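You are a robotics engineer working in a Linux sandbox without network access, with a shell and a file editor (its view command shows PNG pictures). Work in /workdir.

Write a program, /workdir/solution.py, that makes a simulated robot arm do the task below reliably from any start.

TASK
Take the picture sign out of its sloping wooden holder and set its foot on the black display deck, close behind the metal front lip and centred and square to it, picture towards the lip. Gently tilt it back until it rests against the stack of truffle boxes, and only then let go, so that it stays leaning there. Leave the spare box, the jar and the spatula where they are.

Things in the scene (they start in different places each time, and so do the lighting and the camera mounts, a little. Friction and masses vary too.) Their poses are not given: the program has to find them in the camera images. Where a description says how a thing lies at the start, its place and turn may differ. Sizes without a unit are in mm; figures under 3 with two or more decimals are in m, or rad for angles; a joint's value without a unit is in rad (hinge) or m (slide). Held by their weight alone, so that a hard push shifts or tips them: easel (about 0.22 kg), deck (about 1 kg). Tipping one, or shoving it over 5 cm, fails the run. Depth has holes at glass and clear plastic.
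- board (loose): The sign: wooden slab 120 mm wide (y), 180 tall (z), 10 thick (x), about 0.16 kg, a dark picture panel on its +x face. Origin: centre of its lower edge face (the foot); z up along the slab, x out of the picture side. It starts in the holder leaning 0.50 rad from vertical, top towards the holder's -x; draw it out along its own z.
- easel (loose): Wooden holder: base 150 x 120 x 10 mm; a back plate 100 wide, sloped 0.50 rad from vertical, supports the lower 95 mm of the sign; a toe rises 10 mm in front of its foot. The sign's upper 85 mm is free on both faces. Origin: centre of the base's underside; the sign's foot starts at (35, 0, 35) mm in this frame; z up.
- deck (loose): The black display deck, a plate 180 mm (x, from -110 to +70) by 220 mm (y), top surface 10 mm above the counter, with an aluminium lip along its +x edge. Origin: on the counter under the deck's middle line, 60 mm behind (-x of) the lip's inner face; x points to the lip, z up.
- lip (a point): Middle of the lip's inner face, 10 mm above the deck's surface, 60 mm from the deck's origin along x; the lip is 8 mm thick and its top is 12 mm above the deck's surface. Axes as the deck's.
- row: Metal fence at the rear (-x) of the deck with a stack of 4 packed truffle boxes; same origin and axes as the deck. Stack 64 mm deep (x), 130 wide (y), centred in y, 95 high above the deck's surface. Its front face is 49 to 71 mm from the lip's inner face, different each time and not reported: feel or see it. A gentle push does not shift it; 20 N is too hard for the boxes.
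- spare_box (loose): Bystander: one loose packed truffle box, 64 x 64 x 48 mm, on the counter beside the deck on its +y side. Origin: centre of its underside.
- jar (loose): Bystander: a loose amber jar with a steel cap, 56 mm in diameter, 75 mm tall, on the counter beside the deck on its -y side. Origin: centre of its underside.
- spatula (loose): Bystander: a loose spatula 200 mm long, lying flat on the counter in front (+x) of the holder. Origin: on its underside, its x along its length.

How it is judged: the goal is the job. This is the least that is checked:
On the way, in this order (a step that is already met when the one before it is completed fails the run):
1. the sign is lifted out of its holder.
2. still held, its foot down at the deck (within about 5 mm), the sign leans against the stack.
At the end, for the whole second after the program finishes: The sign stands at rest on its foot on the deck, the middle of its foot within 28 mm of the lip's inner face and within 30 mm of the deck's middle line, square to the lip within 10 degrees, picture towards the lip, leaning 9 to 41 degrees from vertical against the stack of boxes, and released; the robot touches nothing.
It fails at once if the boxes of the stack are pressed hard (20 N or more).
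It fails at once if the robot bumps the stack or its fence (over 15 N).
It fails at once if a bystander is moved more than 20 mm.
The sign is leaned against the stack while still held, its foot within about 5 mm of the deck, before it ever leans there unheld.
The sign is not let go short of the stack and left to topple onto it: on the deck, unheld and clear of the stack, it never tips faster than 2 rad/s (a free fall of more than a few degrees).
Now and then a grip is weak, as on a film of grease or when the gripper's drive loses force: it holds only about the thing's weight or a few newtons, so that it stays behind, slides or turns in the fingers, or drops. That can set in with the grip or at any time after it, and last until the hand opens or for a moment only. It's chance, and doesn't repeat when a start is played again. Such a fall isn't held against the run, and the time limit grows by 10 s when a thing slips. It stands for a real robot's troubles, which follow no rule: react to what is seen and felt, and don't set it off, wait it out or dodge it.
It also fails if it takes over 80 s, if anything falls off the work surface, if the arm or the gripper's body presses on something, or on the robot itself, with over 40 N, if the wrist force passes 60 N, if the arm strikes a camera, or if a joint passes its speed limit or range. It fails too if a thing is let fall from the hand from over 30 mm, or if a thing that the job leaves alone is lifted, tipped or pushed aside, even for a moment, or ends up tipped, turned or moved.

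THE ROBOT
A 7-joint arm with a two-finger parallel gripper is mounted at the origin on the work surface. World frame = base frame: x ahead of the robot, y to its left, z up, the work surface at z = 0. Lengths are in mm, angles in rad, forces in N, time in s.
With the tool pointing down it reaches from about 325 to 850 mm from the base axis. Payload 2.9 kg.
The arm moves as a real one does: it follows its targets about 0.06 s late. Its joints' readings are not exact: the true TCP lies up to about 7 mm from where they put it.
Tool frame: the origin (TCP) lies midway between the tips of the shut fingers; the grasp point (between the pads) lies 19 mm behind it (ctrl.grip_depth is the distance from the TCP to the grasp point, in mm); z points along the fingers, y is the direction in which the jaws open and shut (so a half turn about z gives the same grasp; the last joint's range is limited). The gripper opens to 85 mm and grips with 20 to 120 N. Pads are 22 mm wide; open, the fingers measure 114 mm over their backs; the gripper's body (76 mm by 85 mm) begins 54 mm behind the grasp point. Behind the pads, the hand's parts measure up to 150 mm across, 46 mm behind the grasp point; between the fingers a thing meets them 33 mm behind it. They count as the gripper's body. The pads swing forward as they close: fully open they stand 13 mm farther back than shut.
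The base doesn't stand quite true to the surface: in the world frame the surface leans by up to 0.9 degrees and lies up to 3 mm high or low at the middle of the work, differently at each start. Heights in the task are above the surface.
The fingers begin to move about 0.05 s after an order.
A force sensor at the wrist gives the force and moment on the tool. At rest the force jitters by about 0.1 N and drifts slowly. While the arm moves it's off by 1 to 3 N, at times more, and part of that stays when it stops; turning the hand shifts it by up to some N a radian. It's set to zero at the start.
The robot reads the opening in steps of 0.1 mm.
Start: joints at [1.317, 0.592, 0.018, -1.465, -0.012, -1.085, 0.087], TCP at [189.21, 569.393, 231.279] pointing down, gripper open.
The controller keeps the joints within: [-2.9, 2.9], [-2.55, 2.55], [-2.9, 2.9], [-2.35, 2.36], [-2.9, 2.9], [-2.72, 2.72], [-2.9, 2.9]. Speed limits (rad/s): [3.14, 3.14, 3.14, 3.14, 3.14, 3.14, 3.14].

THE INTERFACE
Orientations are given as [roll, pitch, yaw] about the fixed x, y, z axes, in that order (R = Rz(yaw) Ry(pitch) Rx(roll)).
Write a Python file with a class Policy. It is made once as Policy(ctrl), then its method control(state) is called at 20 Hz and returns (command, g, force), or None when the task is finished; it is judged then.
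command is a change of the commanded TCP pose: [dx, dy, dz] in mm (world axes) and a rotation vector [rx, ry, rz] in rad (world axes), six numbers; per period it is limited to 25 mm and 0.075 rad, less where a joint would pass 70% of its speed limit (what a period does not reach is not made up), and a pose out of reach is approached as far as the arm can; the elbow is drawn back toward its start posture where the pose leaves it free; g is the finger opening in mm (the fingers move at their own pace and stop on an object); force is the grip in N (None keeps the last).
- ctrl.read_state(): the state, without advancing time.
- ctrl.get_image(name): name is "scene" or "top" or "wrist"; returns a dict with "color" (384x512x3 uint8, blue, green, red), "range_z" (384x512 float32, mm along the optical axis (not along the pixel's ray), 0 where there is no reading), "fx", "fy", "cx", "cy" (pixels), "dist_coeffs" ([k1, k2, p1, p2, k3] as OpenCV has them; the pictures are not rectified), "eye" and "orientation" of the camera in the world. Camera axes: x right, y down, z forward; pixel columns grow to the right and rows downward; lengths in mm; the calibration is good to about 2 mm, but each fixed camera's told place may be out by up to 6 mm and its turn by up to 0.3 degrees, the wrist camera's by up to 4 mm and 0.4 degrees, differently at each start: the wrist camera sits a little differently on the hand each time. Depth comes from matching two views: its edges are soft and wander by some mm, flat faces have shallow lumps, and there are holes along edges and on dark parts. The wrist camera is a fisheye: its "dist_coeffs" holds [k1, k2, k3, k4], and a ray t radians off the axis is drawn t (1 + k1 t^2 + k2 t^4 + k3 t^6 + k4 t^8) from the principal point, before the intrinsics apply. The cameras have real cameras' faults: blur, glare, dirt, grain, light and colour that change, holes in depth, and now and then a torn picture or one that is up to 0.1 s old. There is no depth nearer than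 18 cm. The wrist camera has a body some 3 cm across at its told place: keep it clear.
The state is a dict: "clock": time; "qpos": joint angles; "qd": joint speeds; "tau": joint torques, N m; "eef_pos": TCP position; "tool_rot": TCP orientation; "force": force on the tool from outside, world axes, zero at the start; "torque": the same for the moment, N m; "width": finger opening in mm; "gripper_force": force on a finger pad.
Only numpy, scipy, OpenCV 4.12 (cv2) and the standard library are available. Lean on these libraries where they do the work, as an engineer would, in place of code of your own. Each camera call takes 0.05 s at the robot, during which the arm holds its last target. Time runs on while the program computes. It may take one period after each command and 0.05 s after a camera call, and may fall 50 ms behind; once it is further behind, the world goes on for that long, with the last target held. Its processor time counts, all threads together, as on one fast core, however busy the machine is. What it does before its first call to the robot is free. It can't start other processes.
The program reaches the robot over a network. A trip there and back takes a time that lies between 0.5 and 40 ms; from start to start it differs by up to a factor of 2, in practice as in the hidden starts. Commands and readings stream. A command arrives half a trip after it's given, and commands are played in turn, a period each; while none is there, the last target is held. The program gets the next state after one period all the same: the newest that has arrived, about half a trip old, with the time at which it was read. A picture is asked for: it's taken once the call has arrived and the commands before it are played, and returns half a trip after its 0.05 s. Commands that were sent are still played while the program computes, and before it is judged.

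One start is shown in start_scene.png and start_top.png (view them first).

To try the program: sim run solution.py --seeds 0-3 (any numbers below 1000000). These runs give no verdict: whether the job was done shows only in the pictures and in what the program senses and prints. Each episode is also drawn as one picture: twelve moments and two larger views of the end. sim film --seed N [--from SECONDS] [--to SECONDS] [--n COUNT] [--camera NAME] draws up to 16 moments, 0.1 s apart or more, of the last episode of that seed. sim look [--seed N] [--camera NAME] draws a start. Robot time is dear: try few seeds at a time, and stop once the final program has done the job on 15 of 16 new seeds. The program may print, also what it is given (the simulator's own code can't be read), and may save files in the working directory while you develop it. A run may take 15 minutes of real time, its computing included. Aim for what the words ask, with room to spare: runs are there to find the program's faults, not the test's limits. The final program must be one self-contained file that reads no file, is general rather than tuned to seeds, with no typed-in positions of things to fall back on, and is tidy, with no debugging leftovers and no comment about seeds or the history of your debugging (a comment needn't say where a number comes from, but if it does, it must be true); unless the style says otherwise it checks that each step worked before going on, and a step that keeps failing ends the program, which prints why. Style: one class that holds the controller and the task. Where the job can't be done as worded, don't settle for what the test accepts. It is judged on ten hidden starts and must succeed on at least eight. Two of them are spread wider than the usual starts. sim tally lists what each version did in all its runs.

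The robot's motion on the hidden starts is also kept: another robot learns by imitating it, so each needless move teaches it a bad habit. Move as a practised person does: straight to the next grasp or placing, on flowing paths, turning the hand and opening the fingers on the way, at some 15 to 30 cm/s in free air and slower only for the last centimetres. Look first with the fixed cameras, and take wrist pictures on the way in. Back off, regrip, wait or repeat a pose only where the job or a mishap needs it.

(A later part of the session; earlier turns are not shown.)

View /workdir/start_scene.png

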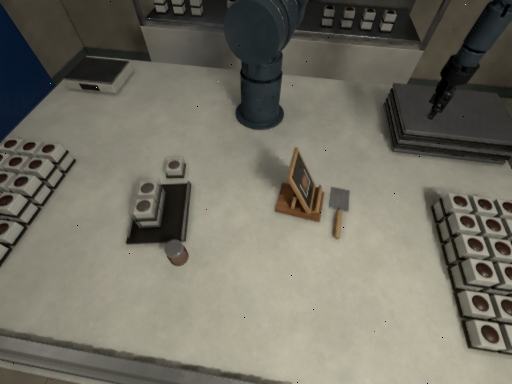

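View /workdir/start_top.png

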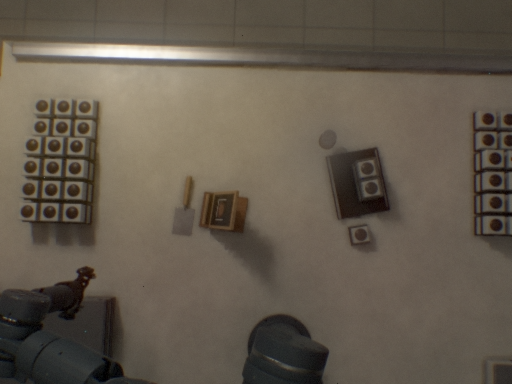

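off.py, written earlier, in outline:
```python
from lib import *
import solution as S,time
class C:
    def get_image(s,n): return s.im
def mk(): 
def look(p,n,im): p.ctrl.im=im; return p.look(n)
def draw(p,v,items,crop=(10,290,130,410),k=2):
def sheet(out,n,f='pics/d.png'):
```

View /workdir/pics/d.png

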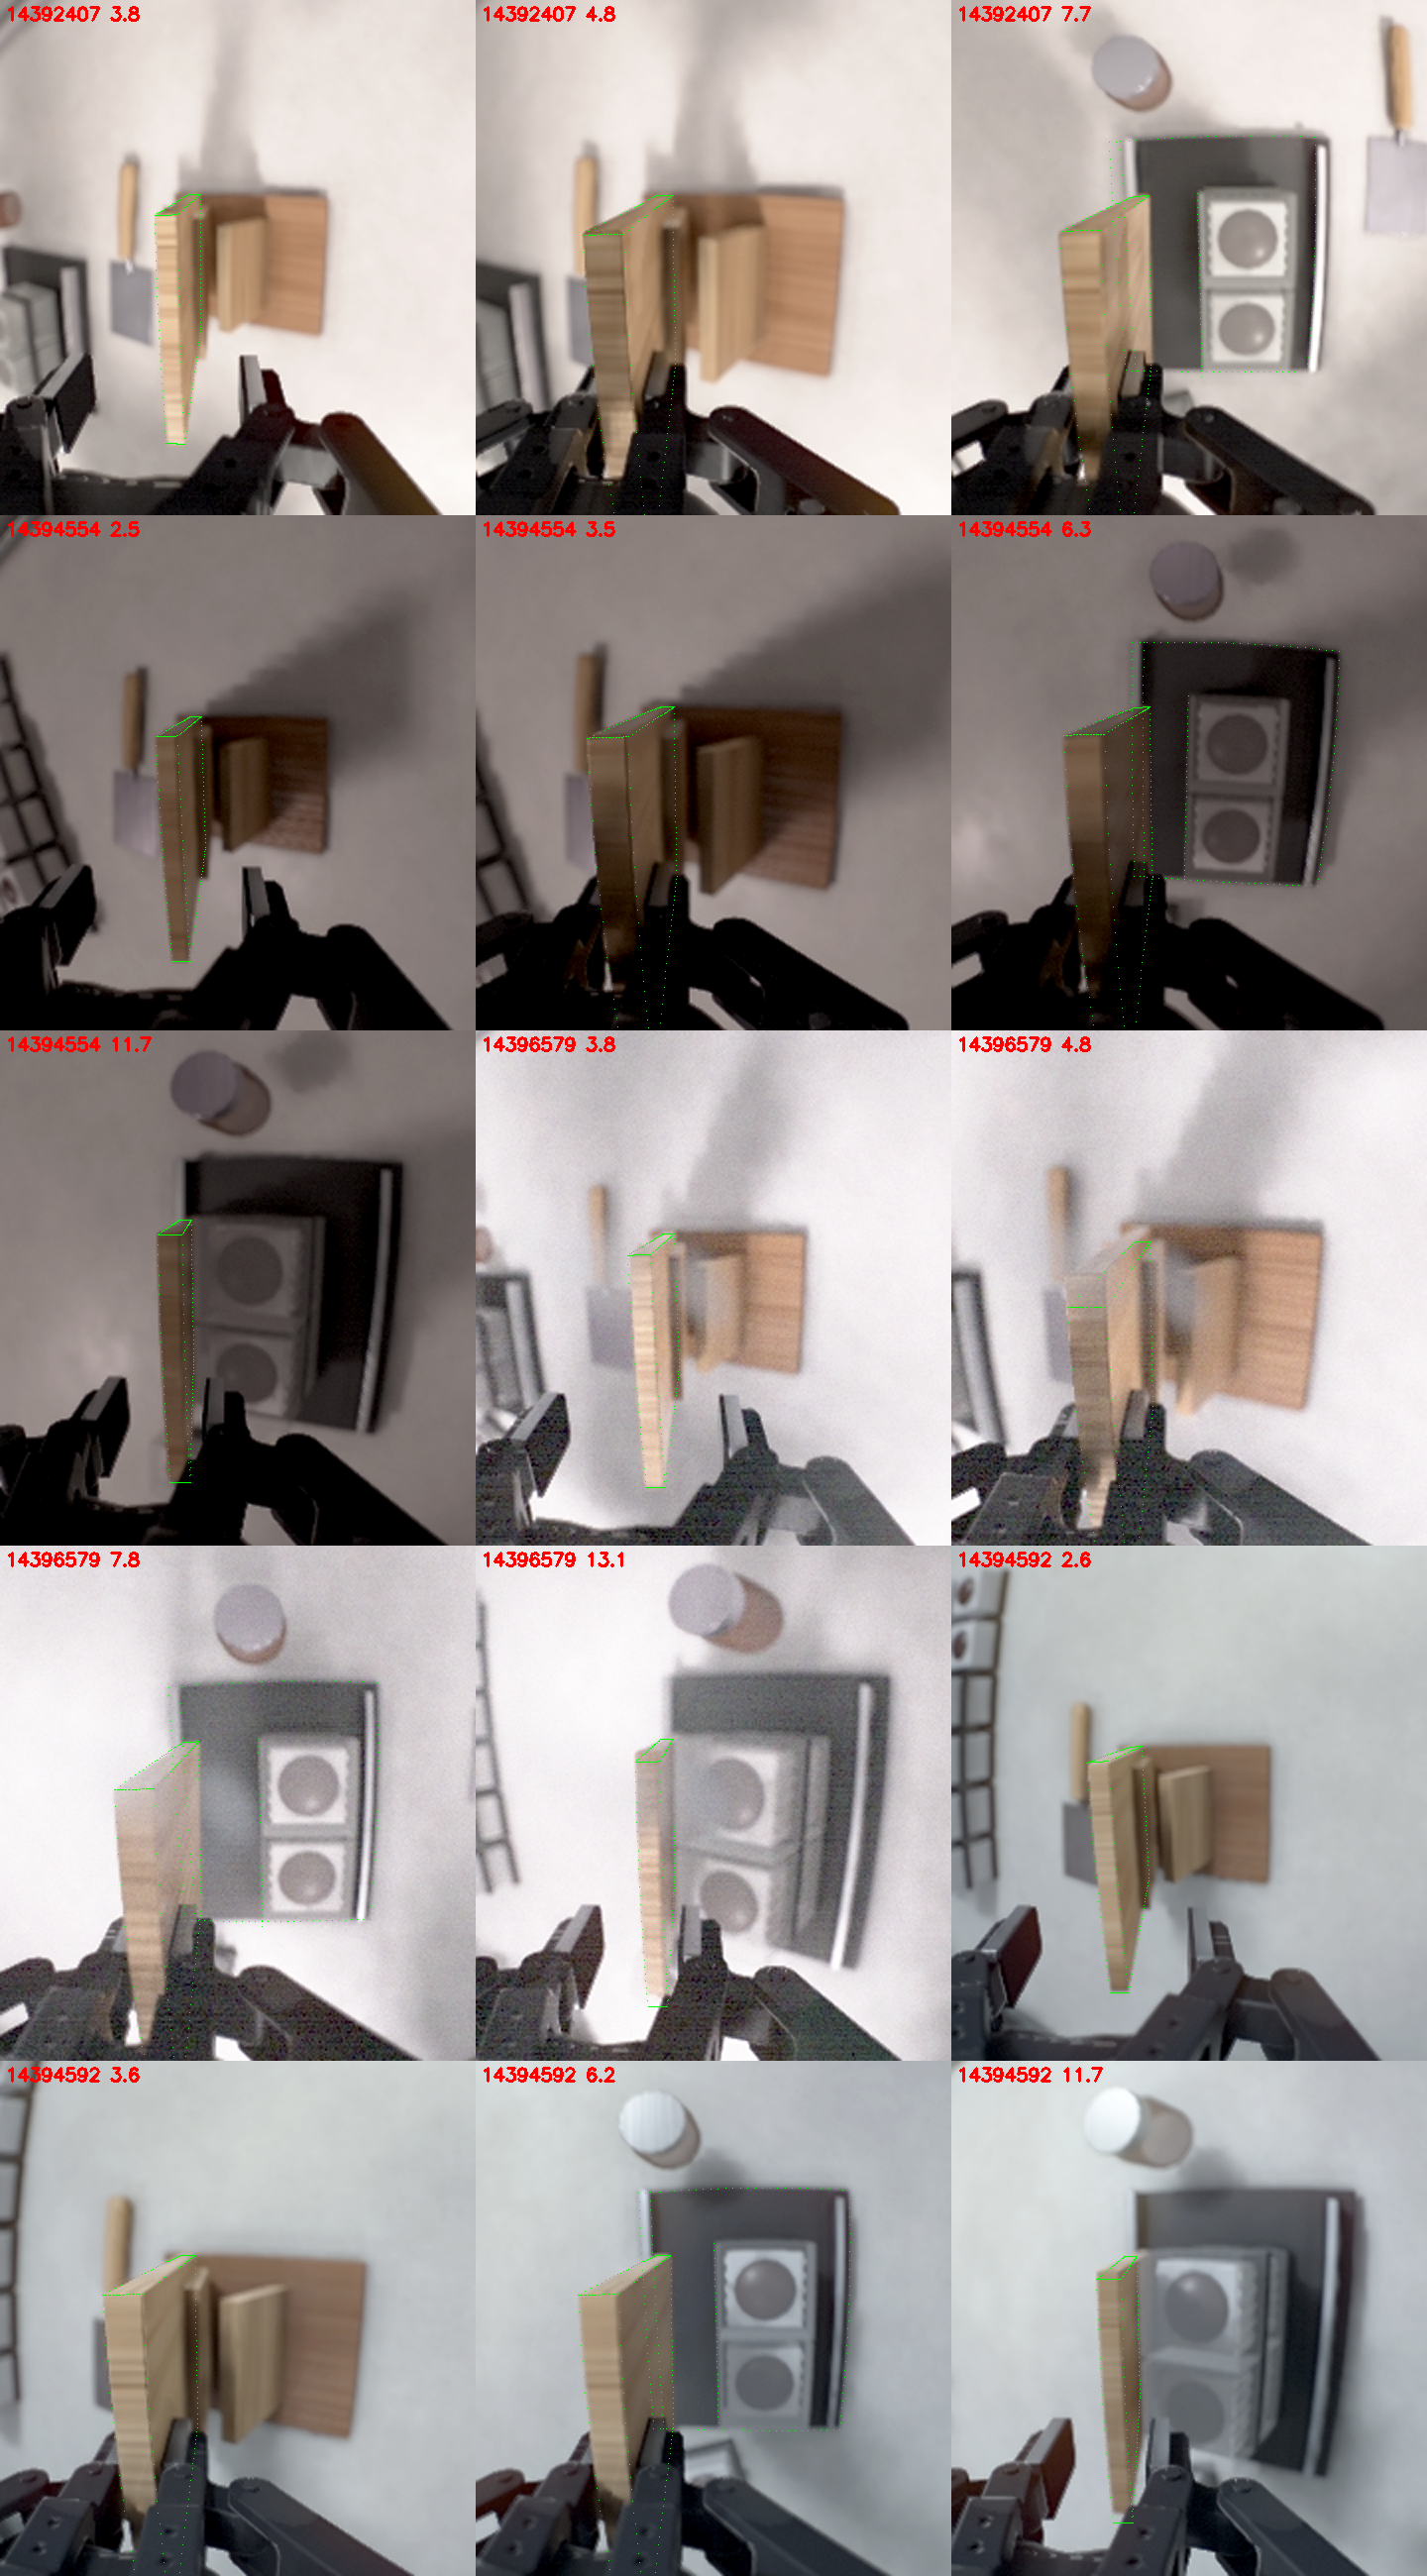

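```bash
cd /workdir; cat > v9.py <<'E'
from off import *
log,pics,fits=pickle.load(open('data/r_14396579.pkl','rb'))
for i in list(range(160,240,2)):
    st,q,tag,g,L,h=log[i]; print(i,st['qpos'][[0,1,3,5]].round(4)*1000,st['tau'][[0,1,3]].round(1),(h-log[i-3][1]*.5-log[i-2][1]*.5)[:3].round(1),L[2].round())
p=mk();out=[]
for f in '14052957 14050815 14051391 14051316 14394554 14396579 14394592 14392407'.split():
    log,pics,fits=pickle.load(open(f'data/r_{f}.pkl','rb'))
    k,_,_,(deck,_),eye=[x for x in fits if any(e[0][0]==-110 for e in x[2])][0]
    v=look(p,'wrist',pics[k][2]);v['eye']=eye
    X,Y=np.meshgrid(np.arange(-125,85,.25),np.arange(-125,-55,.25))
    uv=p.project(v,np.dstack([X,Y,X*0+10])@p.axes(deck).T+deck[:3])
    c=cv2.remap(v['color'],uv,None,cv2.INTER_CUBIC);c=(255*(c/255.)**.7).astype('u1')
    for x in (-110,-100,-90,60,70): c[::4,int((x+125)*4)]=(0,255,0)
    out.append(c);print(f,(eye-deck[:3])@p.axes(deck))
    P=(v['points']-deck[:3])@p.axes(deck); m=(abs(P[:,1])<95)&(abs(P[:,1])>75)&(P[:,0]<-90)&(P[:,0]>-112); print(np.percentile(P[m,2],[50,80,95]))
sheet(out,2)
E
python3 v9.py
```

View /workdir/pics/d.png

```text
160 [  433.6   513.1 -1750.5  -756.3] [-13.9 -16.5   8.4] [1.5 0.5 3.6] -1.0
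162 [  433.7   530.9 -1758.5  -733. ] [-13.7 -43.    6.8] [0.7 1.6 2.4] -2.0
164 [  433.2   543.9 -1762.   -720.5] [-10.5 -49.8   5.8] [0.1 1.6 0.4] -2.0
166 [  433.7   550.6 -1763.7  -713.1] [ -4.1 -38.4   4.7] [-0.4  2.7 -0.1] -2.0
168 [  430.1   552.8 -1768.4  -703.2] [-45.6 -72.8  -2.8] [-0.8  4.1 -0.1] -0.0
170 [  410.5   552.5 -1781.5  -689.8] [ -26.7 -110.5    2.8] [-0.2 -2.  -2.4] 22.0
172 [  391.4   549.2 -1790.2  -679.9] [ -28.3 -109.    -4.2] [ 0.7 -2.7 -1.6] 38.0
174 [  372.9   545.2 -1800.   -671.1] [-26.5 -97.2  -3.8] [ 0.8 -3.2 -1.3] 41.0
176 [  355.2   541.1 -1810.1  -662.1] [-26.4 -97.5  -2. ] [ 0.6 -3.6 -1.4] 36.0
178 [  337.7   537.7 -1819.1  -654.4] [-26.1 -98.8  -1.9] [ 0.6 -3.9 -1.5] 36.0
180 [  320.4   534.8 -1827.6  -647.5] [-25.5 -98.9  -1.7] [ 0.5 -4.2 -1.7] 36.0
182 [  303.4   532.4 -1835.5  -640.5] [ -25.2 -100.2   -1.7] [ 0.6 -4.3 -1.9] 33.0
184 [  286.7   530.5 -1842.7  -634.1] [ -25.  -101.6   -2. ] [ 0.9 -4.2 -2. ] 30.0
186 [  270.3   529.  -1849.6  -628.5] [ -24.7 -102.4   -1.7] [ 1.  -4.2 -2.2] 28.0
188 [  254.3   527.6 -1856.2  -623.6] [ -24.5 -103.    -1.4] [ 1.1 -4.2 -2.4] 26.0
190 [  238.7   526.6 -1862.4  -619.3] [ -24.4 -103.8   -1.3] [ 1.1 -4.3 -2.6] 25.0
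192 [  223.6   526.  -1868.3  -615.3] [ -24.3 -104.8   -1.2] [ 1.1 -4.2 -2.7] 22.0
194 [  208.8   525.6 -1873.7  -612.1] [ -24.1 -105.5   -1.3] [ 1.2 -4.2 -2.9] 16.0
196 [  194.6   525.5 -1878.9  -609.3] [ -24.4 -106.9   -1.2] [ 1.1 -4.  -3.1] 16.0
198 [  180.7   525.7 -1883.7  -607. ] [ -24.3 -106.4   -1. ] [ 1.1 -4.  -3.2] 15.0
200 [  167.3   525.9 -1888.4  -605.2] [ -24.2 -103.9   -0.5] [ 0.9 -4.  -3.3] 10.0
202 [  154.6   526.2 -1892.9  -603.8] [ -25.2 -101.6    0. ] [ 0.6 -3.7 -3.4] 4.0
204 [  142.1   526.4 -1897.7  -603.5] [ -25.4 -114.     1.3] [-0.4 -3.  -3.5] 0.0
206 [  130.    526.5 -1902.3  -603.4] [ -27.2 -123.6    2.1] [-1.3 -1.6 -3.2] -0.0
208 [  117.3   526.2 -1906.1  -602.9] [ -25.6 -118.9    1.9] [-1.  -1.2 -2.4] -0.0
210 [  105.1   524.6 -1909.3  -602.8] [ -25.8 -110.9    1.4] [-0.2 -0.8 -0.9] -1.0
212 [   93.5   524.6 -1912.6  -602.8] [ -25.4 -105.5    1.7] [ 0.2 -0.7 -0.2] 0.0
214 [   82.3   524.5 -1915.7  -602.7] [-25.3 -91.5   1.8] [ 0.7 -0.7  0.6] -0.0
216 [   71.6   524.6 -1918.6  -602.7] [-24.9 -72.3   1.9] [ 1.3 -0.7  1.4] 1.0
218 [   61.4   524.6 -1921.1  -602.7] [-25.1 -47.3   1.9] [ 2.1 -0.7  2.3] 0.0
220 [   51.4   524.5 -1923.5  -602.7] [-25.1 -17.6   1.7] [ 3.  -0.7  3.2] 0.0
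222 [   41.5   526.7 -1925.7  -602.6] [-25.9 -18.7   1.1] [ 3.6 -0.7  3.2] 1.0
224 [   31.4   531.9 -1928.1  -602.5] [-25.1 -28.6   1.2] [ 3.4 -0.9  1.6] 1.0
226 [   21.4   536.9 -1930.4  -605.8] [-25.2 -31.8   0.9] [ 2.3 -0.8  0.4] 0.0
228 [   11.5   540.5 -1932.7  -610.2] [-25.3 -30.6   1.1] [ 1.1 -0.6 -0.1] 1.0
230 [    1.7   543.4 -1934.7  -613.1] [-25.1 -28.9   0.7] [ 0.8 -0.5 -0.1] 1.0
232 [   -8.    546.2 -1936.8  -616.2] [-25.  -28.3   0.6] [ 0.6 -0.5 -0.1] 0.0
234 [  -17.7   549.2 -1938.7  -619.1] [-25.  -28.2   0.4] [ 0.5 -0.4 -0.1] 1.0
236 [  -26.7   552.  -1939.8  -622.8] [-10.5 -29.9   0.7] [0.6 0.3 0.4] 4.0
238 [  -27.4   552.9 -1939.4  -623.9] [  0.3 -27.2   4.5] [0.6 0.6 0.7] 15.0
14052957 [ -9.002 -87.151 393.187]
[11.438 28.273 29.617]
14050815 [  1.074 -76.236 383.047]
[26.067 29.415 29.668]
14051391 [ -6.848 -83.751 388.505]
[13.173 28.352 29.526]
14051316 [ -4.385 -76.233 386.729]
[24.47  28.053 29.679]
14394554 [-12.422 -70.663 374.534]
[20.994 26.552 30.29 ]
14396579 [-18.605 -76.867 370.579]
[20.462 25.394 26.042]
14394592 [-22.92  -71.616 368.256]
[13.63  29.061 29.838]
14392407 [-30.886 -78.492 376.617]
[10.738 22.44  26.58 ]
```

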